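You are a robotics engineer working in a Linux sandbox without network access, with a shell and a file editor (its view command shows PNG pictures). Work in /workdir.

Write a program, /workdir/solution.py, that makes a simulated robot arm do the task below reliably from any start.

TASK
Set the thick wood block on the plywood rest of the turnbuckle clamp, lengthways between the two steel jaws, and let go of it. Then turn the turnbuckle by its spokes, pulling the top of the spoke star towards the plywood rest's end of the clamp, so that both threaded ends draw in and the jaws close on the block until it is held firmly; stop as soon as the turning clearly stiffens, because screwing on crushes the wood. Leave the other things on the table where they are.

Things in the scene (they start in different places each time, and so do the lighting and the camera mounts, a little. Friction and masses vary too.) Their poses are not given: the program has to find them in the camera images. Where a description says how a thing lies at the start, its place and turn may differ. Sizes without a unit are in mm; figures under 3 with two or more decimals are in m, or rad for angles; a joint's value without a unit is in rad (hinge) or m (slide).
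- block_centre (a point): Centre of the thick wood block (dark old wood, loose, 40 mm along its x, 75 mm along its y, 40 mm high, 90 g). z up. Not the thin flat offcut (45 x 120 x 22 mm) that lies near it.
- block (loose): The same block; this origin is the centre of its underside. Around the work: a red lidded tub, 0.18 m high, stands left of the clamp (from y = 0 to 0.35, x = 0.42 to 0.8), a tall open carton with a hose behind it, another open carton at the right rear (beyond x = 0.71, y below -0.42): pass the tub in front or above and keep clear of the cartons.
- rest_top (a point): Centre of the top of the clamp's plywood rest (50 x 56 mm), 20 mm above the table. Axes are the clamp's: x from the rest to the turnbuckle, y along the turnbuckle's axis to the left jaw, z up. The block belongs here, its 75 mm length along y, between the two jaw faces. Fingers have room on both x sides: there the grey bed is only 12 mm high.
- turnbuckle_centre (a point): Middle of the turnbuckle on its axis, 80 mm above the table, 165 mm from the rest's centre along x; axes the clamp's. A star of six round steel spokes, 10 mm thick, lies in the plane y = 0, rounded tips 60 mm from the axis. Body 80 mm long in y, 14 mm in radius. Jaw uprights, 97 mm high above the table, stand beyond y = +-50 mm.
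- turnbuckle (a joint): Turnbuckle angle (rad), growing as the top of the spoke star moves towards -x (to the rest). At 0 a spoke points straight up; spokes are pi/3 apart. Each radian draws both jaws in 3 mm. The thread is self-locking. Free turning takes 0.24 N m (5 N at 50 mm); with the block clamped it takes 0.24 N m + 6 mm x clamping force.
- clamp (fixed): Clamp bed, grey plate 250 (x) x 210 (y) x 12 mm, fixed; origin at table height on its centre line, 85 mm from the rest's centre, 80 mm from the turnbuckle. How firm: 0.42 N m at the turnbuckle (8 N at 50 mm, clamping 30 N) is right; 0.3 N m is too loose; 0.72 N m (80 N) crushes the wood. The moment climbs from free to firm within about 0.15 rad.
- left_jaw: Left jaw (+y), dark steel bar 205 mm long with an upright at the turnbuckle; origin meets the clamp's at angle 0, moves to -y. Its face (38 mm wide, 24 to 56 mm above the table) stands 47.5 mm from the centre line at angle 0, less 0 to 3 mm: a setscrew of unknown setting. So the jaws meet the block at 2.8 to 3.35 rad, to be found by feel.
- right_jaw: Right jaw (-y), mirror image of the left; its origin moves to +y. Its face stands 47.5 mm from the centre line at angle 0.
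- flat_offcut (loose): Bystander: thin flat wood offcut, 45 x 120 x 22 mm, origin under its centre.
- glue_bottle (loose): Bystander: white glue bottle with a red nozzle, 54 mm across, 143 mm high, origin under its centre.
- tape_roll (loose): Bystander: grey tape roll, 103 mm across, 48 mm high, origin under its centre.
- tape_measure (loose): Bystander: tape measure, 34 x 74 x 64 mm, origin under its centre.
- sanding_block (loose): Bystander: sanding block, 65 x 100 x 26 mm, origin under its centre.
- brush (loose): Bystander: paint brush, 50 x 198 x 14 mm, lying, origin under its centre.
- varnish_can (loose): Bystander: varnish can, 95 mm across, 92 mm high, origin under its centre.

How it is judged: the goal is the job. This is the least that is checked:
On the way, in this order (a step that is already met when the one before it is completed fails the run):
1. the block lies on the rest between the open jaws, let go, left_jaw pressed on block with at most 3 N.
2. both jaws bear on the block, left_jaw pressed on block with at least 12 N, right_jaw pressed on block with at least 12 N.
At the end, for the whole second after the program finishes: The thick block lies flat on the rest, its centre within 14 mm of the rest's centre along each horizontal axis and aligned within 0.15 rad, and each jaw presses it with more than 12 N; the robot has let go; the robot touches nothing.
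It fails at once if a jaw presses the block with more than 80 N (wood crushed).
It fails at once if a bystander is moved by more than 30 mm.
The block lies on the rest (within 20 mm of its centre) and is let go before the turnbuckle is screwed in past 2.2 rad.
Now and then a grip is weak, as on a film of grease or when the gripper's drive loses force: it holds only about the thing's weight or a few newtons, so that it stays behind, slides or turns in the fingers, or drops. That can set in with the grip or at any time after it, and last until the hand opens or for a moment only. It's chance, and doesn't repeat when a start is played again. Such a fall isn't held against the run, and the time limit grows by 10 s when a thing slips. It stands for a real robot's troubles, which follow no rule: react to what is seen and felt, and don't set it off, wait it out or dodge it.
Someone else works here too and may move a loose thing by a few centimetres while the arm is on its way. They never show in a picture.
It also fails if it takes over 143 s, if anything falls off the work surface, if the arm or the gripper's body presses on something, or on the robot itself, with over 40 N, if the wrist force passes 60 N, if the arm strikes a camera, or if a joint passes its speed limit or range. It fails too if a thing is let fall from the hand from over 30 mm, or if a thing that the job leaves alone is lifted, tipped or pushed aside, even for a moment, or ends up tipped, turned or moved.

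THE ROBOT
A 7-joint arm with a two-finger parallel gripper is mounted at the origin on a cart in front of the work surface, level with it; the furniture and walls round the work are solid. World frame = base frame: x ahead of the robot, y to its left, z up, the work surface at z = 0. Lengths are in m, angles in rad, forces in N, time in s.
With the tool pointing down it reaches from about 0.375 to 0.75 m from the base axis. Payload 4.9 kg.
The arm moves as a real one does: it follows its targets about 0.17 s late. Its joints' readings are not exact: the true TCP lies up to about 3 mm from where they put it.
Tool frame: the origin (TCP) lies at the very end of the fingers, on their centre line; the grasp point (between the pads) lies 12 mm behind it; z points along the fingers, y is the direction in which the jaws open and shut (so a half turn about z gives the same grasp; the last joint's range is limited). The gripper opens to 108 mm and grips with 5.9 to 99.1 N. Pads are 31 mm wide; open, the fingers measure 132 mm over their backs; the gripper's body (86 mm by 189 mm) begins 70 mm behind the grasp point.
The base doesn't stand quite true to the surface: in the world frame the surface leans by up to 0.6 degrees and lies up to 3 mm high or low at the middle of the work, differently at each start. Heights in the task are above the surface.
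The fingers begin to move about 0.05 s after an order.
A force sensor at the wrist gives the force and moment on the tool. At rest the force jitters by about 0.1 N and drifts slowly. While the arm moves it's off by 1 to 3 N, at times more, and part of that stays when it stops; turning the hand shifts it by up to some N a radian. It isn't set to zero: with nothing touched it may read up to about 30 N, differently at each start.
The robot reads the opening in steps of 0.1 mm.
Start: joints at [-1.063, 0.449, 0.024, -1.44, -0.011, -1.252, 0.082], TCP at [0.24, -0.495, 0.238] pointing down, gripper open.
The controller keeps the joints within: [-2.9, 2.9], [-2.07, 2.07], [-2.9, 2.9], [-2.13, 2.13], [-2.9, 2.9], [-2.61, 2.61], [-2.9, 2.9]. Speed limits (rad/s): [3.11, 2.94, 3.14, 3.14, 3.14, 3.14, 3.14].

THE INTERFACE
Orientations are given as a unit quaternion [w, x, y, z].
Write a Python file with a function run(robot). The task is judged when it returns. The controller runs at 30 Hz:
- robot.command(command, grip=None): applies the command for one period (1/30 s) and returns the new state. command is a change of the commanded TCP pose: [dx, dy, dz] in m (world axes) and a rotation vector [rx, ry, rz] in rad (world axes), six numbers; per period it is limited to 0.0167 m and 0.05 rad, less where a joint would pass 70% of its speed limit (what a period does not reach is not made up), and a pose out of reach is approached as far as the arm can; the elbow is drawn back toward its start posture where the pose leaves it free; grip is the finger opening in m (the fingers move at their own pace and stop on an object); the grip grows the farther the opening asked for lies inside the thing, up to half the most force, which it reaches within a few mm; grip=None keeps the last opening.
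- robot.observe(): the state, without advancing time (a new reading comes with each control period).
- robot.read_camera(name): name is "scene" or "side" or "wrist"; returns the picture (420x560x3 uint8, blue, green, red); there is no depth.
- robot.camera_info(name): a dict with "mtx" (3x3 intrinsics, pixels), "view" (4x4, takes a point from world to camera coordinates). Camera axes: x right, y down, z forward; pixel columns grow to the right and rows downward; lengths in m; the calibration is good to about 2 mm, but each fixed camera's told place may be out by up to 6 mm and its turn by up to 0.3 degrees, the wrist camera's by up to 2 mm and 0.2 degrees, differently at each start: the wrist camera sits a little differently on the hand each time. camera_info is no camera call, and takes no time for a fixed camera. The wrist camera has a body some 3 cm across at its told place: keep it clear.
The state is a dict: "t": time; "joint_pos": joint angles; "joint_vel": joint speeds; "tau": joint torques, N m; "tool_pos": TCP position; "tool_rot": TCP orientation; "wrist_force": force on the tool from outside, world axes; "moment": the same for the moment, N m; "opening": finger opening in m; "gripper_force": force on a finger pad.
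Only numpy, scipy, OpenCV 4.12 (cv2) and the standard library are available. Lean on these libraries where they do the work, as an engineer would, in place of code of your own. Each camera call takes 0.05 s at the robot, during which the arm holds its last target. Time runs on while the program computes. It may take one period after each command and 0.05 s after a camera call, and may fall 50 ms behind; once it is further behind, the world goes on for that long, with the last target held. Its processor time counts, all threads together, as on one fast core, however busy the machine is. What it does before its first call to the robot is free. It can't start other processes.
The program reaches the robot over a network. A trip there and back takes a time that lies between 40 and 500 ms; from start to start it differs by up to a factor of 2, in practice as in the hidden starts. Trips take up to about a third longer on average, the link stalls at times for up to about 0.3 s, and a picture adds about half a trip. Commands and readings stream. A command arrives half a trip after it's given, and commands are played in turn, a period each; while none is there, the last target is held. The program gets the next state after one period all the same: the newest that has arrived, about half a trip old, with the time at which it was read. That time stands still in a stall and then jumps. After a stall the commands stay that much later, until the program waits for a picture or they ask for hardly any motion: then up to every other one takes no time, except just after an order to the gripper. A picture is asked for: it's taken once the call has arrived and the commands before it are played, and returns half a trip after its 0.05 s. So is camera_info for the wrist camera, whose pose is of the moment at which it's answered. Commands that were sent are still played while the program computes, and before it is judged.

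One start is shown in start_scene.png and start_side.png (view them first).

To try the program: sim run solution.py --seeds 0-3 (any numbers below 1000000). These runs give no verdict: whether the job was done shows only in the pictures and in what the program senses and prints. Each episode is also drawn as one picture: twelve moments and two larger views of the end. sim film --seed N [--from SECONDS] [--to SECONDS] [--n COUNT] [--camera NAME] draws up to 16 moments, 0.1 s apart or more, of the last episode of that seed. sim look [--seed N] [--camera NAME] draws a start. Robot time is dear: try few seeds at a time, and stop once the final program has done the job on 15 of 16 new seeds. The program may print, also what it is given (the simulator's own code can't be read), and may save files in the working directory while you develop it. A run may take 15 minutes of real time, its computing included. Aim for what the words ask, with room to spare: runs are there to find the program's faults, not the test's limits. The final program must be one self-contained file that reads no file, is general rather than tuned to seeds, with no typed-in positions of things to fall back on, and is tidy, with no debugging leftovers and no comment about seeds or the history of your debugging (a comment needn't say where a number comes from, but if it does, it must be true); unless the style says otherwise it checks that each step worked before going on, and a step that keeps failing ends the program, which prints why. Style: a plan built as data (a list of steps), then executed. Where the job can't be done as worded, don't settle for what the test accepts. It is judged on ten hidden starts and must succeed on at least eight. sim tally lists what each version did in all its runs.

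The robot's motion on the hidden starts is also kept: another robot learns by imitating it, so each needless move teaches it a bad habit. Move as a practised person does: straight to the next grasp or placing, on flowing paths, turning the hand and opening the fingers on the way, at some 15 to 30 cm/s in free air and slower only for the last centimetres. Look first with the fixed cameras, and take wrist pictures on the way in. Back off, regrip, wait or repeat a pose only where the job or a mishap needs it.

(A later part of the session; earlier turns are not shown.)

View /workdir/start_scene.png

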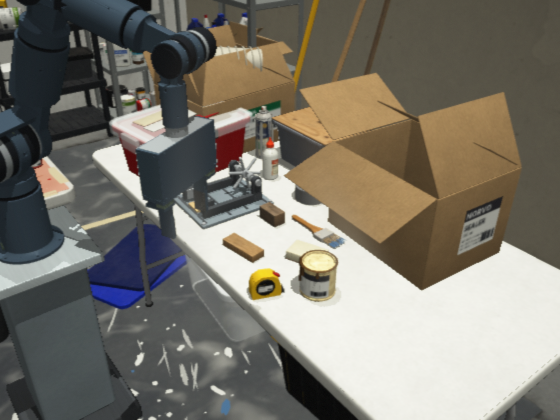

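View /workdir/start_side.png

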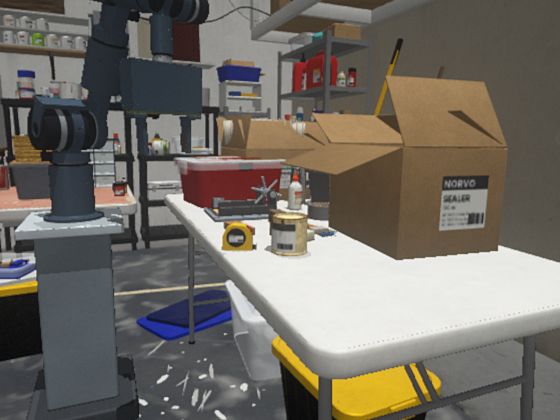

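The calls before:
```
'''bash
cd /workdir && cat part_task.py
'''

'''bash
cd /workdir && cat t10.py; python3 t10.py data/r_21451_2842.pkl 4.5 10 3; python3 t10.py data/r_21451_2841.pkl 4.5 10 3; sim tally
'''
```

```text


# ---------------------------------------------------------------- the hand and its room
# A hand pose is [x, y, z, yaw, tilt]: the fingers point down, then tilt about their closing axis.

PERIOD = 1 / 30
FAST, NEAR, SLOW = 0.28, 0.15, 0.07     # in free air, close to things, for the last centimetres
CREEP = 0.012                           # anything slower is feeling for a contact
ACCELERATION = 0.8
POSE_METRIC = np.array([1, 1, 1, 0.22, 0.22])   # path length that a unit of each coordinate counts for
WIDE, AROUND_BLOCK, GRIPPING = 0.108, 0.059, 0.025
EMPTY = 0.033                           # an opening below this holds no block
BODY_ROW = 284                          # the gripper's body fills the wrist picture below this row


def hand_frame(pose):
    return frame(pose[:3], Rotation.from_euler("ZXY", [pose[3], np.pi, pose[4]]))


def hand_pose(matrix, near_yaw):
    yaw = near_yaw + wrap(np.arctan2(matrix[0, 1], -matrix[1, 1]) - near_yaw, 2 * np.pi)
    return np.r_[matrix[:3, 3], yaw, np.arctan2(matrix[2, 0], -matrix[2, 2])]


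def offset(pose, back=0.0, aside=0.0, up=0.0):
    """pose moved back along the fingers, aside along the tool's x, and up."""
    return np.r_[apply(hand_frame(pose), [aside, 0, -back]) + [0, 0, up], pose[3:]]


def fingers(opening):
    half = opening * 500
    return [box((-16, 16), (side * half, side * (half + 14)), (-82, 0)) for side in (-1, 1)]


def skin(boxes, spacing=0.014):
    """Points spread over the faces of boxes."""
    points = []
    for low, high in boxes:
        axes = [np.linspace(a, b, int((b - a) / spacing) + 2) for a, b in zip(low, high)]
        grid = np.stack(np.meshgrid(*axes), -1).reshape(-1, 3)
        points.append(grid[(np.isclose(grid, low) | np.isclose(grid, high)).any(1)])
    return np.vstack(points)


BODY_SKIN = skin([box((-43, 43), (-95, 95), (-200, -82)),       # gripper
                  box((-45, 45), (-45, 45), (-300, -200)),      # wrist
                  box((43, 92), (5, 41), (-207, -170))])        # camera
HAND_SKIN = np.vstack([BODY_SKIN, skin(fingers(AROUND_BLOCK))])
BLOCK_SKIN = skin([(-BLOCK_HALF, BLOCK_HALF)])

# Fixed furniture to keep clear of: the tub, and the flap of the carton, which overhangs the table.
TUB = box((420, 800), (0, 350), (0, 180))
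FLAP_FRAME = frame([0.592, -0.397, 0.201], Rotation.from_euler("ZY", [-0.085, -0.38]))
FLAP = box((0, 180), (-380, 0), (-4, 4))
ROOM = 0.008    # the clearance that counts as enough


def clearance(poses, points, boxes, base=np.eye(4)):
    """Least distance, up to ROOM, between points of the hand at the poses and boxes in the frame base."""
    points = np.vstack([apply(np.linalg.inv(base) @ hand_frame(pose), points) for pose in poses])
    least = ROOM
    for low, high in boxes:
        close = points[points[:, 2] < high[2] + ROOM]
        outside = np.maximum(np.maximum(low - close, close - high), 0)
        least = np.linalg.norm(outside, axis=1).min(initial=least)
    return least


# ---------------------------------------------------------------- motion

Waypoint = namedtuple("Waypoint", "pose speed rounding", defaults=(FAST, 0.0))


def timed_path(start, waypoints):
    """One pose per period along the waypoints, with rounded corners and eased speed."""
    corners = np.array([start] + [point.pose for point in waypoints]) * POSE_METRIC
    legs = np.diff(corners, axis=0)
    lengths = np.linalg.norm(legs, axis=1) + 1e-9
    path, limit = [corners[0]], [0.0]
    for k, point in enumerate(waypoints):
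        cut = min(point.rounding, 0.8 * lengths[k], 0.5 * lengths[k + 1]) if k + 1 < len(legs) else 0.0
        entry = corners[k + 1] - legs[k] * cut / lengths[k]
        straight = np.linspace(path[-1], entry, int(np.linalg.norm(entry - path[-1]) / 0.001) + 3)[1:]
        path += list(straight)
        limit += [point.speed] * len(straight)
        if cut > 0:
            u = np.linspace(0, 1, 25)[1:, None]
            leave = corners[k + 1] + legs[k + 1] * cut / lengths[k + 1]
            path += list((1 - u) ** 2 * entry + 2 * u * (1 - u) * corners[k + 1] + u ** 2 * leave)
            limit += [min(max(point.speed, waypoints[k + 1].speed), np.sqrt(ACCELERATION * cut))] * len(u)
    path, speed = np.array(path), np.array(limit[:-1] + [0.0])
    gaps = np.linalg.norm(np.diff(path, axis=0), axis=1)
    along = 2 * ACCELERATION * np.r_[0, np.cumsum(gaps)]
    speed = np.sqrt(np.maximum(np.minimum(np.minimum.accumulate(speed ** 2 - along) + along,
                                          np.minimum.accumulate((speed ** 2 + along)[::-1])[::-1] - along), 0))
    times = np.r_[0, np.cumsum(2 * gaps / (speed[1:] + speed[:-1] + 1e-6))]
    ticks = np.arange(-4, times[-1] / PERIOD + 5) * PERIOD
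    ease = np.array([1, 2, 3, 2, 1]) / 9
    return np.stack([np.convolve(np.interp(ticks, times, column), ease, "valid") for column in path.T], 1) / POSE_METRIC


class Arm:
    """The robot, with the pose last commanded and the delay with which it is seen to follow."""

    def __init__(self, robot):
        self.robot = robot
        self.state = robot.observe()
        self.pose = hand_pose(self.tool(), 0.0)
        self.wrist_camera = robot.camera_info("wrist")
        self.tool_to_camera = np.asarray(self.wrist_camera["view"]) @ self.tool()
        self.stale = 0      # periods without a new reading
        self.delays = deque(maxlen=60)
        self.forces = deque([self.state["wrist_force"]], maxlen=8)

    def tool(self):
        return frame(self.state["tool_pos"], Rotation.from_quat(self.state["tool_rot"], scalar_first=True))

    def delay(self):
        return np.median(self.delays) if self.delays else 0.9

    def force(self, count=3):
        return np.mean(list(self.forces)[-count:], 0)

    def behind(self):
        return np.linalg.norm(self.pose[:3] - self.state["tool_pos"])

    def take(self, state):
        self.stale = self.stale + 1 if state["t"] == self.state["t"] else 0
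        self.state = state
        if not self.stale:
            self.forces.append(state["wrist_force"])

    def send(self, pose, grip=None):
        turn = Rotation.from_matrix(hand_frame(pose)[:3, :3] @ hand_frame(self.pose)[:3, :3].T).as_rotvec()
        self.take(self.robot.command(np.r_[pose[:3] - self.pose[:3], turn], grip))
        self.pose = np.array(pose)

    def hold(self, seconds, grip=None, until=None):
        """Stay put; returns True as soon as until() holds."""
        for _ in range(round(seconds / PERIOD)):
            self.send(self.pose, grip)
            if until and until():
                return True
        return False

    def move(self, waypoints, grip=None, grip_after=0.0, until=lambda: False):
        """Run through the waypoints; brakes and returns True if until() comes to hold.

        A creeping arm waits while the link stalls, so that it never goes on far without feeling.
        """
        path = timed_path(self.pose, waypoints)
        for k, pose in enumerate(path):
            pace = pose - self.pose
            stride = np.linalg.norm(pace * POSE_METRIC)
            if stride < CREEP * PERIOD and self.stale > 2:
                self.hold(1.0, until=lambda: not self.stale)
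            self.send(pose, grip if k * PERIOD >= grip_after else None)
            seen = np.linalg.norm(path[:k + 1, :3] - self.state["tool_pos"], axis=1).argmin()
            if seen and np.linalg.norm(path[seen, :3] - path[seen - 1, :3]) > SLOW * PERIOD:
                self.delays.append((k - seen) * PERIOD)
            if until():
                for share in np.linspace(1, 0, int(stride / 0.0015) + 2)[1:-1]:
                    self.send(self.pose + share * pace)
                return True
        return False

    def creep_speed(self, overrun):
        """The speed at which the arm goes no more than overrun past a point that it feels."""
        return min(overrun / self.delay(), 0.8 * CREEP)

    def fixed_view(self, name):
        info = self.robot.camera_info(name)
        view = View(self.robot.read_camera(name), info["mtx"], info["view"])
        self.take(self.robot.observe())
        return view

    def wrist_view(self):
        self.hold(0.17)     # the arm catches up with its target before the picture is taken
        image = self.robot.read_camera("wrist")
        self.take(self.robot.observe())
        self.hold(1.0, until=lambda: np.abs(self.state["joint_vel"]).max() < 0.02)
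        tool = self.tool()
        if self.behind() > 0.003:   # the controller cut a command short
            self.pose = hand_pose(tool, self.pose[3])
        view = View(image, self.wrist_camera["mtx"], self.tool_to_camera @ np.linalg.inv(tool))
        view.free[BODY_ROW:] = 0
        for finger in fingers(self.state["opening"]):
            view.hide(apply(tool, box_corners(*finger)))
        return view


# ---------------------------------------------------------------- placing the block

class StepFailed(Exception):
    pass


class BlockLost(StepFailed):
    """The block is not in the hand, and not where it belongs."""


def require(condition, reason, failure=StepFailed):
    if not condition:
        raise failure(reason)


class Job:
    """What the steps find out and hand on to each other."""

    def __init__(self, robot):
        self.arm = Arm(robot)
        self.side_view = None   # sees the spoke star face on
        self.tall_things = []   # boxes round bystanders
        self.clutter = None     # points on things close beside the block
        self.clamp = None       # pose of the clamp
        self.angle = 0.7        # of the turnbuckle; only a starting value for the fits until it is measured
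        self.block = None       # pose of the block's centre
        self.held = None        # pose of the block in the hand
        self.unloaded = None    # wrist force with nothing touched
        self.free_moments = [FREE_MOMENT] * 5   # felt while the turnbuckle turns freely


def over_clamp(clamp, point):
    """Hand pose at a point of the clamp, fingers closing along its x, camera on the side of the right jaw."""
    return np.r_[apply(clamp, point), heading(clamp) - np.pi / 2, 0.0]


def seat(job, held):
    """Hand pose that lays the held block on the rest, midway between the jaws at a middling setscrew."""
    rest = job.clamp @ upright(*(REST_TOP + [0, -0.0007, 0]), np.pi * (held[0, 1] > 0))
    pose = hand_pose(rest @ np.linalg.inv(held), heading(job.clamp) - np.pi / 2)
    pose[4] = np.clip(pose[4], -0.6, 0.6)
    corners = block_corners(hand_frame(pose) @ held)
    pose[:3] += rest[:3, 3] - np.r_[corners[:, :2].mean(0), corners[:, 2].min()]
    return pose


def look_pose(grasp):
    return offset(grasp, back=0.09, aside=-0.02)


def room(job, poses, points):
    """Clearance of points of the hand from the clamp, and of its body from the tub and tall bystanders."""
    return min(clearance(poses, points, [part for part, _, _ in CLAMP_PARTS], job.clamp),
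               clearance(poses, BODY_SKIN, [TUB] + job.tall_things))


def grasp_options(job):
    """Grasps across the block's width, the plainest first."""
    start, (centre, lengthways) = job.arm.pose, (job.block[:3, 3], job.block[:3, 1])
    bearing, final_yaw = np.arctan2(centre[1], centre[0]), heading(job.clamp) - np.pi / 2
    options = []
    for flip, tilt, rise, slide in itertools.product((0, np.pi), np.arange(-6, 7) * 0.1, (0.005, 0.0125),
                                                     (0, -0.02, 0.02)):
        yaw = bearing + wrap(np.arctan2(lengthways[1], lengthways[0]) + flip - bearing, 2 * np.pi)
        if abs(yaw - bearing) < 2.65 and not (slide and tilt):      # the last joint's range
            effort = (abs(yaw - start[3]) + abs(yaw - final_yaw) + 3 * abs(tilt) + 4 * abs(tilt - start[4])
                      + 400 * rise + 300 * abs(slide))
            options.append((effort, np.r_[centre + [0, 0, rise] + slide * lengthways, yaw, tilt]))
    return [grasp for _, grasp in sorted(options, key=lambda option: option[0])]


def choose_grasp(job, needs_view=False):
    """The plainest grasp that leaves the hand room, leaning away from the flap if need be, or None."""
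    def way_in(grasp):
        return [grasp, offset(grasp, back=0.045), *np.linspace(look_pose(grasp), job.arm.pose, 7)[:3]]

    def fingers_fit(grasp):
        x, y, z = apply(np.linalg.inv(hand_frame(grasp)), job.clutter).T
        return np.sum((abs(x) < 0.018) & (abs(y) < AROUND_BLOCK / 2 + 0.016) & (z < 0.002)) < 3

    def clears_flap(grasp):
        return clearance(way_in(grasp), HAND_SKIN, [FLAP], FLAP_FRAME) >= ROOM

    def sees_block(grasp):
        eye = np.linalg.inv(job.arm.tool_to_camera)[:3, 3]
        around = apply(np.linalg.inv(hand_frame(look_pose(grasp))) @ job.block, CORNERS * (BLOCK_HALF + 0.015))
        rays = np.vstack(np.linspace(eye, around, 40))
        return not needs_view or clearance([look_pose(grasp)], rays, [FLAP], FLAP_FRAME) > 0

    def least_room(grasp):
        held = np.linalg.inv(hand_frame(grasp)) @ job.block
        return room(job, way_in(grasp)[:3] + [seat(job, held)], HAND_SKIN)

    # The wishes are given up one by one: a block right under the flap cannot be taken clear of it.
    grasps = list(filter(fingers_fit, grasp_options(job)))
    for wishes, margin in (((sees_block, clears_flap), ROOM), ((sees_block,), ROOM), ((), ROOM), ((), 0.002)):
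        for grasp in grasps:
            if all(wish(grasp) for wish in wishes) and least_room(grasp) >= margin:
                return grasp
    return None


def survey(job):
    view = job.arm.fixed_view("scene")
    job.side_view = job.arm.fixed_view("side")
    middle_of_reach = np.array([0.56, 0.0, 0.0])
    rough = match_clamp(view, middle_of_reach, 0.32, np.arange(-0.48, 0.49, 0.06), job.angle, 0.004)
    job.clamp, _, agreement = fit_clamp(view, rough, job.angle, [0.01, 0.01, 0, 0, 0, 0.05, 0], [2, 1.5])
    require(agreement > 0.55, "the clamp is not to be seen")
    job.tall_things = find_tall_things(view)
    job.block = find_block(view, 0.55)
    require(job.block is not None, "the block is not to be seen")


def measure_clamp(job, view):
    """Correct the clamp's pose from a wrist picture; returns the angle that the jaws' places imply."""
    view = copy.copy(view)
    view.hide(block_corners(job.block))
    yaws = heading(job.clamp) + np.arange(-3, 4) * 0.015
    rough = match_clamp(view, job.clamp[:3, 3], 0.025, yaws, job.angle, 0.002)
    clamp, angle, agreement = fit_clamp(view, rough, job.angle, [0.01, 0.01, 0.003, 0.002, 0.002, 0.05, 1], [4, 3, 2])
    require(agreement > 0.55, "the clamp's edges do not match the wrist picture")
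    job.clamp = clamp
    print('clamp',clamp[:3,3],'%.3f %.2f %.2f'%(heading(clamp),angle,agreement))  #DEV
    return angle


def mark_plywood(job, view):
    view.plywood = view.surround(apply(job.clamp, box_corners(*REST)))


def is_on_clamp(job, block):
    x, y, _ = apply(np.linalg.inv(job.clamp), block[:3, 3])
    return abs(x) < 0.14 and abs(y) < 0.115


def locate_block(job, view, radius, least_overlap=0.8):
< truncated lines 329-364 >
...on its way down", BlockLost)
    arm.hold(0.1)
    arm.hold(1.5, GRIPPING, until=lambda: arm.state["opening"] < 0.0408)
    require(EMPTY < arm.state["opening"] < 0.047, "the fingers did not close on the block", BlockLost)


def has_lost_block(job):
    """Whether the fingers have closed on nothing; while they have not, keeps track of where the block is."""
    if job.arm.state["opening"] < EMPTY:
        return True
    job.block = job.arm.tool() @ job.held
    return False


def hover_pose(job):
    """Above the jaws and a little short of the rest, where the block hides the plywood from the camera."""
    pose = offset(seat(job, job.held), up=0.055)
    pose[:3] += job.clamp[:3, :3] @ [-0.013, -0.016, 0]
    return pose


def carry_block(job):
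    start, hover = job.arm.pose, hover_pose(job)
    load = np.vstack([HAND_SKIN, apply(job.held, BLOCK_SKIN) + [0, 0, 0.008]])
    for extra in (0.0, 0.025, 0.05, 0.075):
        height = max(hover[2] + 0.006, start[2] + 0.03) + extra
        lifted = offset(start, back=(height - start[2]) / np.cos(start[4]))
        way = np.linspace(lifted, np.r_[hover[:2], height, hover[3:]], 9)
        flap_room = clearance(way[1:], load, [FLAP], FLAP_FRAME)
        if min(room(job, way[1:], load), clearance(way[1:], load, job.tall_things)) >= ROOM:
            break
    route = [Waypoint(lifted, NEAR, 0.025)]
    if flap_room < ROOM:    # turn the hand only once it is out from under the flap
        route.append(Waypoint(np.r_[way[3, :3], start[3:]], FAST, 0.03))
    if extra:
        route.append(Waypoint(way[-2], FAST, 0.03))
    print('carry',extra,flap_room)  #DEV
    lost = job.arm.move(route + [Waypoint(hover)], until=lambda: has_lost_block(job))
    require(not lost, "the block slipped out of the fingers", BlockLost)


def line_up(job):
    """Measure the clamp and the block in the hand in one picture, so that the camera's errors cancel."""
    view = job.arm.wrist_view()
    require(not has_lost_block(job), "the block slipped out of the fingers", BlockLost)
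    measure_clamp(job, view)
    mark_plywood(job, view)
    overlap, block = fit_expected_block(view, [job.block], [0.002, 0.006, 0.002, 0, 0, 0.005])
    d=np.linalg.inv(job.block)@block;print('inhand %.3f'%overlap,d[:3,3],Rotation.from_matrix(d[:3,:3]).as_rotvec())  #DEV
    if overlap < 0.96:      # it may have turned between the pads
        guesses = [shifted(job.block, [0, slide, sag, pitch, 0, 0])
                   for slide in (0, -0.012, 0.012) for sag in (0, -0.008) for pitch in (0, -0.3, 0.3, -0.6, 0.6)]
        turned_overlap, turned = fit_expected_block(view, guesses, [0.001, 0.006, 0.003, 0.08, 0, 0.005])
        d=np.linalg.inv(job.block)@turned;print('turned %.3f'%turned_overlap,d[:3,3],Rotation.from_matrix(d[:3,:3]).as_rotvec())  #DEV
        if turned_overlap > overlap + 0.02 and turned[:3, 2] @ block[:3, 2] < np.cos(0.15):
            overlap, block = turned_overlap, turned
    require(overlap > 0.75, "the block in the hand cannot be made out")
    block = refine_block(view, block, [0.002, 0.002, 0.002, 0, 0, 0.005])
    d=np.linalg.inv(job.block)@block;print('refined     ',d[:3,3],Rotation.from_matrix(d[:3,:3]).as_rotvec())  #DEV
    # Depth is uncertain in this picture: only a clear sag counts.
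    block[2, 3] -= np.clip(block[2, 3] - job.block[2, 3], -0.003, 0.003)
    job.block, job.held = block, np.linalg.inv(job.arm.tool()) @ block


def set_down(job):
    """Lower until the rest is felt, with the grip eased so that the fingers slide rather than press hard."""
    arm, target = job.arm, seat(job, job.held)
    job.unloaded = arm.force(2)
    route = [Waypoint(offset(target, up=0.048), SLOW, 0.008), Waypoint(offset(target, up=0.038), SLOW),
             Waypoint(offset(target, up=0.003), min(0.018 / arm.delay(), SLOW)),
             Waypoint(offset(target, up=-0.009), arm.creep_speed(0.0018))]
    arm.move(route, grip=arm.state["opening"] - 0.0003, grip_after=0.5,
             until=lambda: (arm.force(2) - job.unloaded)[2] > 3 or has_lost_block(job))
    print('touch %.4f %.4f delay %.2f gf %.1f'%(arm.state['tool_pos'][2]-target[2],arm.pose[2]-target[2],arm.delay(),arm.state['gripper_force']))  #DEV
    require(has_lost_block(job) or arm.state["tool_pos"][2] - target[2] < 0.022, "the block caught on a jaw")
    require(arm.hold(2.0, AROUND_BLOCK, until=lambda: arm.state["opening"] > 0.043), "the fingers did not open")


def inspect_clamp(job):
    """From above the clamp: see that the block lies well, and read the turnbuckle's angle."""
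    arm, look = job.arm, over_clamp(job.clamp, [0.01, 0.0, 0.165])
    route = [Waypoint(offset(arm.pose, up=0.13 - arm.pose[2]), FAST, 0.05)] if arm.pose[2] < 0.11 else []
    arm.move(route + [Waypoint(look)], grip=AROUND_BLOCK)
    view = arm.wrist_view()
    job.unloaded = arm.force(2)
    seated = upright(*REST_TOP + [0, 0, BLOCK_HALF[2]], 0.0)
    job.block = job.clamp @ seated
    by_bars = measure_clamp(job, view)
    by_jaws = (by_bars + 2 * angle_by_jaw_face(view, job.clamp, by_bars)) / 3
    mark_plywood(job, view)
    overlap, block = fit_expected_block(view, [job.clamp @ seated], [0.01, 0.01, 0, 0, 0, 0.2])
    astray = np.linalg.inv(job.clamp @ seated) @ block
    print('seat %.2f'%overlap,astray[:3,3],heading(astray))  #DEV
    require(overlap > 0.75 and np.abs(astray[:2, 3]).max() < 0.009 and abs(heading(astray)) < 0.12,
            "the block does not lie square on the rest", BlockLost)
    # The star gives the angle finely but repeats itself; the jaws tell which spoke is up.
    angles = by_jaws + np.arange(-0.5, 0.51, 0.02)
    scores = (star_scores(view, job.clamp, angles, [-1, 0, 1])
              + 0.6 * star_scores(job.side_view, job.clamp, angles, np.arange(-4, 5)))
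    job.angle = angles[np.argmax(scores - 0.6 * (angles - by_jaws) ** 2)]
    print('angle by bars %.2f jaws %.2f -> %.2f'%(by_bars,by_jaws,job.angle))  #DEV


def search_block(job):
    """Remedy: open the fingers, come clear, and look for the block with the wrist camera, else the scene camera."""
    arm = job.arm
    arm.hold(0.3, AROUND_BLOCK)
    if arm.pose[2] < 0.08:
        arm.move([Waypoint(offset(arm.pose, back=0.11 - arm.pose[2]), NEAR)])
    try:
        locate_block(job, arm.wrist_view(), 0.2)
    except BlockLost:
        locate_block(job, arm.fixed_view("scene"), 0.35, 0.55)


def lift_again(job):
    """Remedy: take the block back up over the jaws."""
    hover = hover_pose(job)
    above = offset(job.arm.pose, up=hover[2] - job.arm.pose[2])
    job.arm.move([Waypoint(above, NEAR, 0.008), Waypoint(hover, NEAR)], grip=GRIPPING, grip_after=0.3)


# ---------------------------------------------------------------- turning the turnbuckle
# The hand is wide open, and the pad of its far finger pulls a spoke over the top towards the rest.

FIRST_LEAN, LAST_LEAN = -0.62, 1.35     # the arc over which a spoke can be pulled
STROKE_END = 0.52                       # the lean at which a free stroke ends
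PULL_RADIUS = 0.047                     # where the pad's edge bears on a spoke that has passed the top
PULL_SPEED = 0.045
FEEL_FROM = 2.70                        # just short of the least angle at which the jaws meet the block
LAST_SPOKE = 3                          # the spoke that is on top when they do
FREE_MOMENT = 0.24
FIRM_RISE = 0.18                        # the moment, above free turning, that clamps with 30 N
RISE_PER_TRAVEL = 70                    # N m per m of pull once the jaws bear
JAMMED = 16                             # wrist force that no free turning needs


def pad_edge(lean):
    """Where, from the hub, the pulling pad's lower edge is when it touches a spoke at this lean.

    Before the top the pad rises a little faster than the spoke's tip, so that friction helps the turn.
    """
    if lean < 0:
        return TIP_ORBIT * spoke_axis(lean) + [SPOKE_RADIUS, 0, PULL_RADIUS - TIP_ORBIT + 0.008 * lean]
    return PULL_RADIUS * spoke_axis(lean) + SPOKE_RADIUS * spoke_axis(lean - np.pi / 2)


def lean_at(edge):
    """The inverse of pad_edge."""
    if edge[0] > SPOKE_RADIUS:
        return -np.arcsin(min((edge[0] - SPOKE_RADIUS) / TIP_ORBIT, 1))
    return np.arctan2(-edge[0], edge[2]) + np.arcsin(SPOKE_RADIUS / np.hypot(edge[0], edge[2]))


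def pull_pose(job, edge):
    return over_clamp(job.clamp, HUB + edge - [WIDE / 2, 0, 0])


def edge_at(job, position):
    return apply(np.linalg.inv(job.clamp), position) - HUB + [WIDE / 2, 0, 0]


def arc(job, start, end, speed):
    leans = np.linspace(start, end, int(abs(end - start) / 0.06) + 2)[1:]
    return [Waypoint(pull_pose(job, pad_edge(lean)), speed) for lean in leans]


def next_spoke(job):
    """Number and lean of the hindmost spoke that the pad can take, and the lean at which the pad joins its arc."""
    spoke = int((job.angle - FIRST_LEAN) // SPOKE_STEP)
    lean = job.angle - spoke * SPOKE_STEP
    return spoke, lean, max(lean - 0.33, FIRST_LEAN - 0.18)


def reach_behind(job, lean):
    """Waypoints over the star's tips and down on to their arc at this lean."""
    here, behind = edge_at(job, job.arm.pose[:3]), pad_edge(lean)
    over = TIP_ORBIT + 0.019
    route = [Waypoint(pull_pose(job, [here[0] - 0.002, 0, over]), NEAR, 0.018)] if here[2] < over - 0.01 else []
    return route + [Waypoint(pull_pose(job, [behind[0] + 0.004, 0, over]), NEAR, 0.018),
                    Waypoint(pull_pose(job, behind + [0.002, 0, 0]), SLOW, 0.002)]


def felt_moment(job, count=3):
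    """The moment that the pad puts on the turnbuckle, and the lean of the spoke at the time."""
    edge = edge_at(job, job.arm.state["tool_pos"])
    lean = lean_at(edge)
    height = np.interp(lean, [-0.06, 0.06], [TIP_ORBIT * np.cos(lean), edge[2]])    # tip on pad, then edge on spoke
    force = (job.arm.force(count) - job.unloaded) @ job.clamp[:3, :3]
    return force[0] * height - force[2] * edge[0], lean


def is_pulling(job):
    return job.arm.state["gripper_force"] > 1


def is_jammed(job):
    return np.linalg.norm(job.arm.force() - job.unloaded) > JAMMED


def take_up_slack(job):
    """Free strokes, spoke after spoke, until the last one has come within reach."""
    def resists():
        if is_pulling(job):
            job.free_moments.append(felt_moment(job)[0])
        return is_jammed(job)

    while next_spoke(job)[0] < LAST_SPOKE:
        spoke, _, behind = next_spoke(job)
        route = reach_behind(job, behind) + arc(job, behind, STROKE_END, PULL_SPEED)
        require(not job.arm.move(route, grip=WIDE, until=resists), "the turnbuckle does not turn freely")
        require(job.arm.hold(1.2, until=lambda: is_pulling(job)), "the finger missed the spoke")
        job.angle = spoke * SPOKE_STEP + STROKE_END - 0.04     # the arm's give leaves the spoke a little short


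def tighten(job):
    """Pull on slowly until the turning stiffens, then check at rest that the block is held firmly."""
    arm, (spoke, lean, behind) = job.arm, next_spoke(job)
    route, free_moment = reach_behind(job, behind), np.median(job.free_moments)
    feel_from = start = max(FEEL_FROM - spoke * SPOKE_STEP, behind)
    if feel_from > behind:
        route += arc(job, behind, feel_from, PULL_SPEED)
    on_this_spoke = False       # the first readings to arrive still belong to the stroke before

    def stiffens():
        nonlocal on_this_spoke
        moment, felt_lean = felt_moment(job)
        on_this_spoke |= felt_lean < lean
        feeling = on_this_spoke and is_pulling(job) and felt_lean > feel_from
        return is_jammed(job) or (feeling and moment - free_moment > alarm)

    rise = 0.0
    for _ in range(6):
        # The arm runs on after the alarm; its speed is such that this takes it to about firm.
        alarm = max(rise, 0) + 0.06
        overrun = max((FIRM_RISE + 0.035 - alarm) / RISE_PER_TRAVEL, 0.0006)
        route += arc(job, start, LAST_LEAN, arm.creep_speed(overrun))
        require(arm.move(route, grip=WIDE, until=stiffens), "the turning never stiffened")
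        arm.hold(arm.delay() + 0.1)
        moment, felt_lean = felt_moment(job, 5)
        rise = moment - free_moment
        print('felt %.3f free %.3f angle %.3f t %.1f'%(rise,free_moment,felt_lean+spoke*SPOKE_STEP,arm.state['t']),arm.force()-job.unloaded)  #DEV
        require(is_pulling(job) and felt_lean > feel_from - 0.1, "the finger is caught on the star")
        if rise > 0.75 * FIRM_RISE:
            print(f"the turning stiffened by {rise:.2f} N m: clamped with about {rise / 0.006:.0f} N")
            return
        route, start = [], lean_at(edge_at(job, arm.pose[:3]))
    raise StepFailed("the turning does not get firm")


def withdraw(job):
    """Back off the spoke before rising, so that the pad does not drag it on."""
    arm = job.arm
    edge = edge_at(job, arm.pose[:3])
    clear = edge + 0.007 * spoke_axis(max(lean_at(edge), 0.0) - np.pi / 2)
    arm.move([Waypoint(pull_pose(job, clear), SLOW, 0.003),
              Waypoint(pull_pose(job, [clear[0], 0, max(clear[2], TIP_ORBIT + 0.035)]), NEAR)])
    let_go = arm.hold(2.0, until=lambda: arm.behind() < 0.002 and not is_pulling(job))
    require(let_go, "the hand has not come free of the star")


def look_again(job):
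    """Remedy: leave the star, so that its angle can be read anew."""
    withdraw(job)
    job.side_view = job.arm.fixed_view("side")


# ---------------------------------------------------------------- the plan

# After a failure the remedy, if any, is carried out, and the plan goes on at the step named by resume.
Step = namedtuple("Step", "name action remedy resume", defaults=(None, None))

PLAN = [
    Step("survey the table", survey),
    Step("sight the block", sight_block),
    Step("grasp the block", grasp_block, resume="sight the block"),
    Step("carry it to the clamp", carry_block),
    Step("line it up", line_up),
    Step("set it down", set_down, lift_again, "line it up"),
    Step("inspect the clamp", inspect_clamp),
    Step("take up the slack", take_up_slack, look_again, "inspect the clamp"),
    Step("tighten by feel", tighten, look_again, "inspect the clamp"),
    Step("withdraw", withdraw),
]
WHEN_BLOCK_LOST = (search_block, "sight the block")
TRIES = 4


def run(robot):
    job, names, failures = Job(robot), [step.name for step in PLAN], Counter()
    index, remedy = 0, None
    while index < len(PLAN):
        step = PLAN[index]
        try:
            if remedy:
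                remedy(job)
            print('--',step.name,job.arm.state['t'])  #DEV
            step.action(job)
            index, remedy = index + 1, None
        except StepFailed as failure:
            print(f"{step.name}: {failure}")
            failures[step.name] += 1
            if failures[step.name] >= TRIES:
                print(f"giving up: '{step.name}' failed {TRIES} times")
                return
            remedy, resume = WHEN_BLOCK_LOST if isinstance(failure, BlockLost) else (step.remedy, step.resume)
            index = names.index(resume or step.name)
    print("done")
```

```text
from common import *
import sys
from solution import *
L=load(sys.argv[1]);t0,t1,st=float(sys.argv[2]),float(sys.argv[3]),int(sys.argv[4])
logs=[l for l in L if l[0]=='log' and t0<l[3]['t']<t1]
f0=np.mean([l[3]['wrist_force'] for l in logs[:4]],0);m0=np.mean([l[3]['moment'] for l in logs[:4]],0)
for _,p,g,s,c in logs[::st]:
    ci=np.linalg.inv(c);e=apply(ci,s['tool_pos'])-HUB+[WIDE/2,0,0];ec=apply(ci,p[:3])-HUB+[WIDE/2,0,0]
    F=ci[:3,:3]@(s['wrist_force']-f0);M=ci[:3,:3]@(s['moment']-m0)
    if e[0]>.005: th=-np.arcsin(min(1,(e[0]-.005)/.055));cp=np.array([e[0],0,.055*np.cos(th)])
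    else: th=np.arctan2(-e[0],e[2])+np.arcsin(.005/np.hypot(e[0],e[2]));cp=e
    print('%.2f'%s['t'],(ec*1e3).round(1)[[0,2]],(e*1e3).round(1)[[0,2]],'th %.3f'%th,F.round(2),'My %.3f'%M[1],'tq %.3f %.3f'%(np.cross(cp,F)[1],M[1]+np.cross(e-[WIDE/2,0,0],F)[1]),'%.4f %.2f'%(s['opening'],s['gripper_force']))
4.57 [-17.8  27.6] [-18.   27.8] th 0.726 [-0.11 -0.15  0.04] My -0.009 tq -0.002 -0.009 0.0590 0.00
4.67 [-17.7  27.4] [-18.   27.7] th 0.727 [0.02 0.05 0.01] My 0.001 tq 0.001 0.003 0.0590 0.00
4.78 [-16.3  25.1] [-17.9  27.7] th 0.727 [-0.16 -0.21 -0.03] My -0.014 tq -0.005 -0.021 0.0590 0.00
4.87 [-12.6  18.8] [-17.9  27.7] th 0.727 [-0.14 -0.15  0.08] My 0.003 tq -0.002 0.005 0.0590 0.00
4.97 [-7.8 10.7] [-17.9  27.7] th 0.726 [-0.12 -0.13  0.19] My 0.008 tq -0.000 0.018 0.0590 0.00
5.07 [-3.   2.5] [-17.5  27.4] th 0.724 [-0.48  0.28  0.48] My 0.001 tq -0.005 0.022 0.0590 0.00
5.16 [ 1.3 -5.6] [-16.2  26. ] th 0.721 [-0.55  0.22  0.56] My 0.020 tq -0.005 0.046 0.0590 0.00
5.23 [  4.5 -15.2] [-13.9  22.7] th 0.736 [-0.01  0.16 -0.18] My 0.010 tq -0.003 -0.002 0.0590 0.00
5.38 [  6.5 -26.3] [-9.5 14.5] th 0.876 [-0.77 -0.12  0.11] My 0.029 tq -0.010 0.025 0.0590 0.00
5.46 [  7.2 -35.1] [-5.9  8.6] th 1.102 [ 0.54 -0.11 -0.57] My -0.030 tq 0.001 -0.059 0.0590 0.00
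5.56 [  7.7 -42. ] [-1.3  0.6] th nan [ 0.26 -0.31 -0.05] My -0.053 tq 0.000 -0.055 0.0590 0.00
5.67 [  8.1 -48.8] [ 2.9 -9.8] th -2.343 [-0.92 -0.69  0.27] My -0.068 tq 0.008 -0.045 0.0590 0.00
5.76 [  8.5 -54.6] [  4.9 -18.5] th -2.616 [-0.52  0.07  0.92] My -0.077 tq 0.005 -0.022 0.0590 0.00
5.86 [  8.6 -56.3] [  5.4 -29.1] th -0.007 [ 0.18 -0.47  0.2 ] My -0.045 tq 0.009 -0.041 0.0590 0.00
5.96 [  8.6 -56.3] [  6.4 -37.2] th -0.026 [-0.68 -0.12  0.36] My -0.049 tq -0.040 -0.006 0.0590 0.00
6.04 [  8.6 -56.3] [  7.5 -42.7] th -0.046 [-0.51 -0.56  0.29] My -0.082 tq -0.030 -0.047 0.0590 0.00
6.17 [  8.6 -56.3] [  8.5 -51.1] th -0.064 [ 0.19 -0.85 -0.13] My -0.051 tq 0.011 -0.066 0.0590 0.00
6.28 [  8.6 -56.3] [  8.4 -55.2] th -0.063 [-0.31 -0.02 -0.33] My -0.064 tq -0.014 -0.062 0.0590 0.00
6.33 [  8.6 -56.3] [  8.5 -55.9] th -0.064 [ 0.21 -0.28 -0.47] My -0.059 tq 0.015 -0.092 0.0590 0.00
6.46 [  8.6 -56.3] [  9. -56.] th -0.072 [ 0.29 -0.59  0.11] My -0.081 tq 0.015 -0.092 0.0469 0.00
6.57 [  8.6 -56.3] [  8.9 -55.9] th -0.072 [ 0.21 -0.61 -0.73] My -0.056 tq 0.018 -0.100 0.0397 49.52
6.66 [  8.6 -56. ] [  8.9 -55.9] th -0.070 [ 0.05 -0.24  0.27] My -0.071 tq 0.000 -0.061 0.0397 49.52
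6.76 [  8.3 -51.8] [  8.8 -55.9] th -0.069 [ 0.02 -0.21  0.67] My -0.054 tq -0.005 -0.025 0.0400 8.81
6.83 [  7.6 -40.5] [  8.8 -56. ] th -0.069 [ 0.23 -0.48  0.26] My -0.103 tq 0.010 -0.104 0.0400 4.31
6.97 [  6.6 -26. ] [  8.7 -56.1] th -0.067 [ 0.31 -0.6   0.22] My -0.112 tq 0.015 -0.119 0.0400 4.18
7.06 [  5.7 -11.3] [  8.6 -56.2] th -0.066 [ 0.34 -0.56  0.04] My -0.113 tq 0.018 -0.130 0.0400 4.18
7.06 [4.5 3.2] [  8.6 -56.2] th -0.066 [ 0.34 -0.56  0.04] My -0.113 tq 0.018 -0.130 0.0400 4.18
7.06 [ 1.5 15.7] [  8.6 -56.2] th -0.066 [ 0.34 -0.56  0.04] My -0.113 tq 0.018 -0.130 0.0400 4.18
7.38 [-4.9 23.4] [  6.4 -37.9] th -0.025 [-0.66 -0.09 -0.39] My 0.163 tq -0.034 0.169 0.0384 0.73
7.46 [-13.5  25.1] [  7.6 -28.2] th -0.048 [0.37 0.57 0.61] My -0.094 tq 0.016 -0.076 0.0273 0.00
7.58 [-18.1  25.3] [  6.5 -22.7] th -0.027 [ 0.48 -0.5  -1.69] My -0.032 tq 0.037 -0.123 0.0252 0.00
7.65 [-18.1  25.3] [  5.  -16.5] th -2.554 [ 1.31 -0.1  -1.61] My -0.029 tq -0.014 -0.129 0.0251 0.00
7.72 [-18.1  25.3] [ 4.6 -6.4] th -1.838 [ 0.58 -0.07 -0.85] My -0.069 tq 0.000 -0.114 0.0251 0.00
7.88 [-18.1  25.3] [ 2.7 14.2] th 0.165 [-1.04 -1.37 -0.08] My -0.138 tq -0.015 -0.157 0.0249 0.00
7.97 [-18.1  25.3] [-3.6 22.1] th 0.388 [ 1.26 -0.56 -0.2 ] My -0.123 tq 0.027 -0.107 0.0249 0.00
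8.91 [-18.1  25.3] [-18.2  25.3] th 0.786 [ 0.13 -0.14 -0.16] My -0.062 tq 0.000 -0.070 0.0590 0.00
9.01 [-18.1  25.3] [-18.2  25.3] th 0.784 [ 0.17 -0.17 -0.29] My -0.064 tq -0.001 -0.080 0.0590 0.00
9.07 [-17.9  25.4] [-18.2  25.3] th 0.784 [ 0.15 -0.02 -0.3 ] My -0.063 tq -0.002 -0.081 0.0590 0.00
9.15 [-17.4  25.5] [-18.2  25.3] th 0.784 [ 0.1  -0.05 -0.28] My -0.069 tq -0.003 -0.087 0.0590 0.00
9.27 [-16.5  25.8] [-18.1  25.3] th 0.783 [ 0.16 -0.08 -0.34] My -0.048 tq -0.002 -0.069 0.0590 0.00
9.38 [-15.3  26.2] [-18.1  25.3] th 0.782 [ 0.2  -0.08 -0.15] My -0.065 tq 0.002 -0.071 0.0590 0.00
9.50 [-14.1  26.6] [-17.9  25.2] th 0.779 [-0.28 -0.39 -0.28] My -0.069 tq -0.012 -0.096 0.0590 0.00
9.58 [-12.8  27. ] [-17.6  25.2] th 0.773 [-0.1  -0.19  0.01] My -0.054 tq -0.002 -0.056 0.0590 0.00
9.71 [-11.6  27.3] [-16.7  25.4] th 0.747 [-0.75  0.41 -0.17] My -0.053 tq -0.022 -0.083 0.0590 0.00
9.79 [-10.4  27.7] [-15.9  25.7] th 0.719 [ 0.65  0.23 -0.22] My -0.035 tq 0.013 -0.034 0.0590 0.00
9.91 [-9.1 28.1] [-14.6  26.4] th 0.671 [-1.32  0.46  0.89] My -0.009 tq -0.022 0.017 0.0590 0.00
4.62 [-122.2   32.6] [-122.5   32.8] th 1.348 [ 0.12 -0.13 -0.06] My -0.001 tq -0.004 -0.008 0.0590 0.00
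4.92 [-122.2   32.5] [-122.3   32.6] th 1.350 [-0.02  0.03 -0.02] My 0.001 tq -0.003 -0.003 0.0590 0.00
5.00 [-121.2   30.5] [-122.2   32.6] th 1.350 [-0.09  0.17 -0.05] My 0.002 tq -0.009 -0.009 0.0590 0.00
5.10 [-117.6   22.7] [-122.3   32.6] th 1.350 [-0.04 -0.08 -0.01] My -0.007 tq -0.003 -0.011 0.0590 0.00
5.20 [-111.9   10.5] [-122.2   32.6] th 1.350 [-0.03 -0.12  0.03] My 0.004 tq 0.003 0.009 0.0590 0.00
5.28 [-106.4   -1.8] [-122.2   32.6] th 1.350 [ 0.2  -0.12  0.13] My -0.001 tq 0.023 0.029 0.0590 0.00
5.40 [-102.2  -13.3] [-121.7   31.9] th 1.354 [ 0.23 -0.2   0.38] My -0.001 tq 0.054 0.074 0.0590 0.00
5.52 [-99.3 -25.3] [-119.4   28. ] th 1.381 [-0.36 -0.4  -0.6 ] My 0.037 tq -0.081 -0.076 0.0590 0.00
5.59 [-97.8 -36. ] [-116.3   21.7] th 1.428 [-0.43 -0.55  0.07] My 0.026 tq -0.001 0.028 0.0590 0.00
5.72 [-97.2 -43.5] [-110.1    6.5] th 1.557 [0.37 1.39 0.07] My 0.009 tq 0.010 0.023 0.0590 0.00
5.82 [-96.6 -50.4] [-105.3   -6.1] th 1.676 [ 0.41  0.83 -0.44] My -0.011 tq -0.049 -0.083 0.0590 0.00
5.92 [-96.  -57.2] [-101.6  -17.7] th 1.792 [-0.03 -0.36  0.46] My -0.005 tq 0.047 0.067 0.0590 0.00
6.00 [-95.7 -61. ] [-99.5 -27.2] th 1.886 [-0.58 -0.31 -0.49] My 0.001 tq -0.033 -0.059 0.0590 0.00
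6.08 [-95.7 -61.3] [-98.6 -35.4] th 1.963 [-0.85  0.46 -0.03] My 0.011 tq 0.027 0.036 0.0590 0.00
6.22 [-95.7 -61.3] [-97.3 -45.2] th 2.052 [-0.49  0.06 -0.34] My 0.024 tq -0.011 -0.005 0.0590 0.00
6.32 [-95.7 -61.3] [-96.3 -51.8] th 2.110 [ 0.41  1.05 -0.14] My 0.012 tq -0.035 -0.030 0.0590 0.00
6.42 [-95.7 -61.3] [-95.9 -57.6] th 2.156 [ 0.42 -0.78 -0.58] My 0.009 tq -0.079 -0.102 0.0590 0.00
6.52 [-95.7 -61.3] [-96.1 -60.6] th 2.178 [-0.07 -0.19 -0.52] My 0.017 tq -0.046 -0.057 0.0590 0.00
6.61 [-95.7 -61.3] [-96.  -61.1] th 2.181 [-0.06 -0.07 -0.04] My 0.009 tq -0.000 0.007 0.0581 0.00
6.71 [-95.7 -61.3] [-95.7 -60.8] th 2.181 [0.3  0.2  0.37] My 0.008 tq 0.017 0.046 0.0478 0.00
6.78 [-95.7 -61.3] [-95.6 -60.8] th 2.181 [-0.1   0.19  0.94] My 0.015 tq 0.096 0.162 0.0397 49.56
6.92 [-95.7 -61.2] [-95.5 -60.8] th 2.182 [-0.94  0.86  4.33] My 0.148 tq 0.470 0.852 0.0397 49.55
7.02 [-95.9 -58.9] [-95.5 -61. ] th 2.183 [0.15 0.23 0.63] My -0.041 tq 0.051 0.044 0.0400 6.61
7.08 [-96.6 -49.8] [-95.6 -61.2] th 2.184 [-0.1  -0.14  0.3 ] My -0.008 tq 0.034 0.043 0.0400 3.03
7.22 [-97.8 -35.5] [-95.6 -61.4] th 2.186 [-0.35  0.22  0.25] My 0.043 tq 0.045 0.102 0.0400 2.89
7.32 [-99.1 -20.6] [-95.6 -61.4] th 2.185 [-0.28  0.08 -0.19] My 0.019 tq -0.001 0.007 0.0400 2.89
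7.39 [-100.3   -5.7] [-95.8 -61.2] th 2.183 [-0.52 -0.24 -0.2 ] My -0.036 tq 0.013 -0.034 0.0400 2.89
7.49 [-101.6    8.6] [-96.8 -58.7] th 2.160 [-0.31 -0.13 -2.15] My 0.043 tq -0.190 -0.263 0.0400 2.89
7.60 [-103.   20.] [-97.7 -48.3] th 2.075 [-0.44  0.37 -0.53] My 0.027 tq -0.031 -0.033 0.0400 2.88
7.71 [-104.4   24.9] [-98.1 -32.1] th 1.935 [-0.27  1.47 -0.53] My 0.021 tq -0.043 -0.051 0.0275 0.00
7.81 [-105.    26.3] [-98.9 -16.6] th 1.787 [ 0.5  -0.42 -0.02] My 0.017 tq -0.010 0.006 0.0253 0.00
7.91 [-105.    26.3] [-100.2   -2. ] th 1.640 [-0.1  -0.49  0.06] My 0.019 tq 0.006 0.028 0.0251 0.00
7.97 [-105.    26.3] [-101.1    7. ] th 1.551 [-0.73 -0.07 -0.57] My 0.029 tq -0.062 -0.064 0.0251 0.00
8.10 [-105.    26.3] [-102.4   20.3] th 1.423 [-0.55  0.05 -0.1 ] My 0.010 tq -0.021 -0.016 0.0249 0.00
8.20 [-105.    26.3] [-103.5   25.5] th 1.377 [0.01 0.29 0.47] My 0.021 tq 0.049 0.095 0.0252 0.00
8.84 [-105.    26.3] [-105.1   26.5] th 1.370 [ 0.19  0.14 -0.  ] My -0.001 tq 0.005 0.004 0.0590 0.00
8.84 [-105.2   26.3] [-105.1   26.5] th 1.370 [ 0.19  0.14 -0.  ] My -0.001 tq 0.005 0.004 0.0590 0.00
9.12 [-107.4   27.3] [-105.    26.3] th 1.371 [0.11 0.23 0.13] My -0.012 tq 0.017 0.012 0.0590 0.00
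9.22 [-113.2   29.7] [-105.    26.3] th 1.371 [0.2  0.22 0.13] My -0.003 tq 0.019 0.023 0.0590 0.00
9.28 [-118.4   31.9] [-105.    26.3] th 1.372 [0.16 0.16 0.19] My -0.014 tq 0.024 0.019 0.0590 0.00
9.39 [-120.    32.5] [-105.    26.3] th 1.372 [0.23 0.23 0.02] My 0.002 tq 0.009 0.012 0.0590 0.00
9.51 [-120.1   32.6] [-105.1   26.2] th 1.373 [0.5  0.48 0.01] My -0.023 tq 0.014 -0.009 0.0590 0.00
9.56 [-120.1   32.6] [-105.7   26. ] th 1.375 [ 0.28  0.33 -0.04] My -0.049 tq 0.003 -0.047 0.0590 0.00
version 1, probe0.py: 1 runs, on seeds 0; peak wrist force 0 N, highest fall 0 mm, largest shift of a thing to be left alone 4 mm
version 2, probe1.py: 6 runs, on seeds 3-8; peak wrist force 2 N, highest fall 0 mm, largest shift of a thing to be left alone 4 mm
version 3, dev.py: 1 runs, on seeds 5; peak wrist force 61 N, highest fall 0 mm, largest shift of a thing to be left alone 4 mm
version 4, dev.py: 1 runs, on seeds 5; peak wrist force 25 N, highest fall 0 mm, largest shift of a thing to be left alone 4 mm
version 5, probe2.py: 1 runs, on seeds 5; peak wrist force 2 N, highest fall 0 mm, largest shift of a thing to be left alone 4 mm
version 6, dev.py: 4 runs, on seeds 3-4,13,25; peak wrist force 60 N, highest fall 0 mm, largest shift of a thing to be left alone 4 mm
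version 7, dev.py: 4 runs, on seeds 9,13-14,25; peak wrist force 38 N, highest fall 0 mm, largest shift of a thing to be left alone 4 mm
version 8, dev.py: 6 runs, on seeds 7-8,13,16,22-23; peak wrist force 29 N, highest fall 3 mm, largest shift of a thing to be left alone 4 mm
version 9, dev.py: 6 runs, on seeds 8,18,23-24,29,33; peak wrist force 43 N, highest fall 0 mm, largest shift of a thing to be left alone 20 mm
version 10, dev.py: 8 runs, on seeds 23-24,100-105; peak wrist force 31 N, highest fall 0 mm, largest shift of a thing to be left alone 7 mm
The program as it stands hasn't run.
/workdir/t10.py:11: RuntimeWarning: invalid value encountered in arcsin
  else: th=np.arctan2(-e[0],e[2])+np.arcsin(.005/np.hypot(e[0],e[2]));cp=e
```

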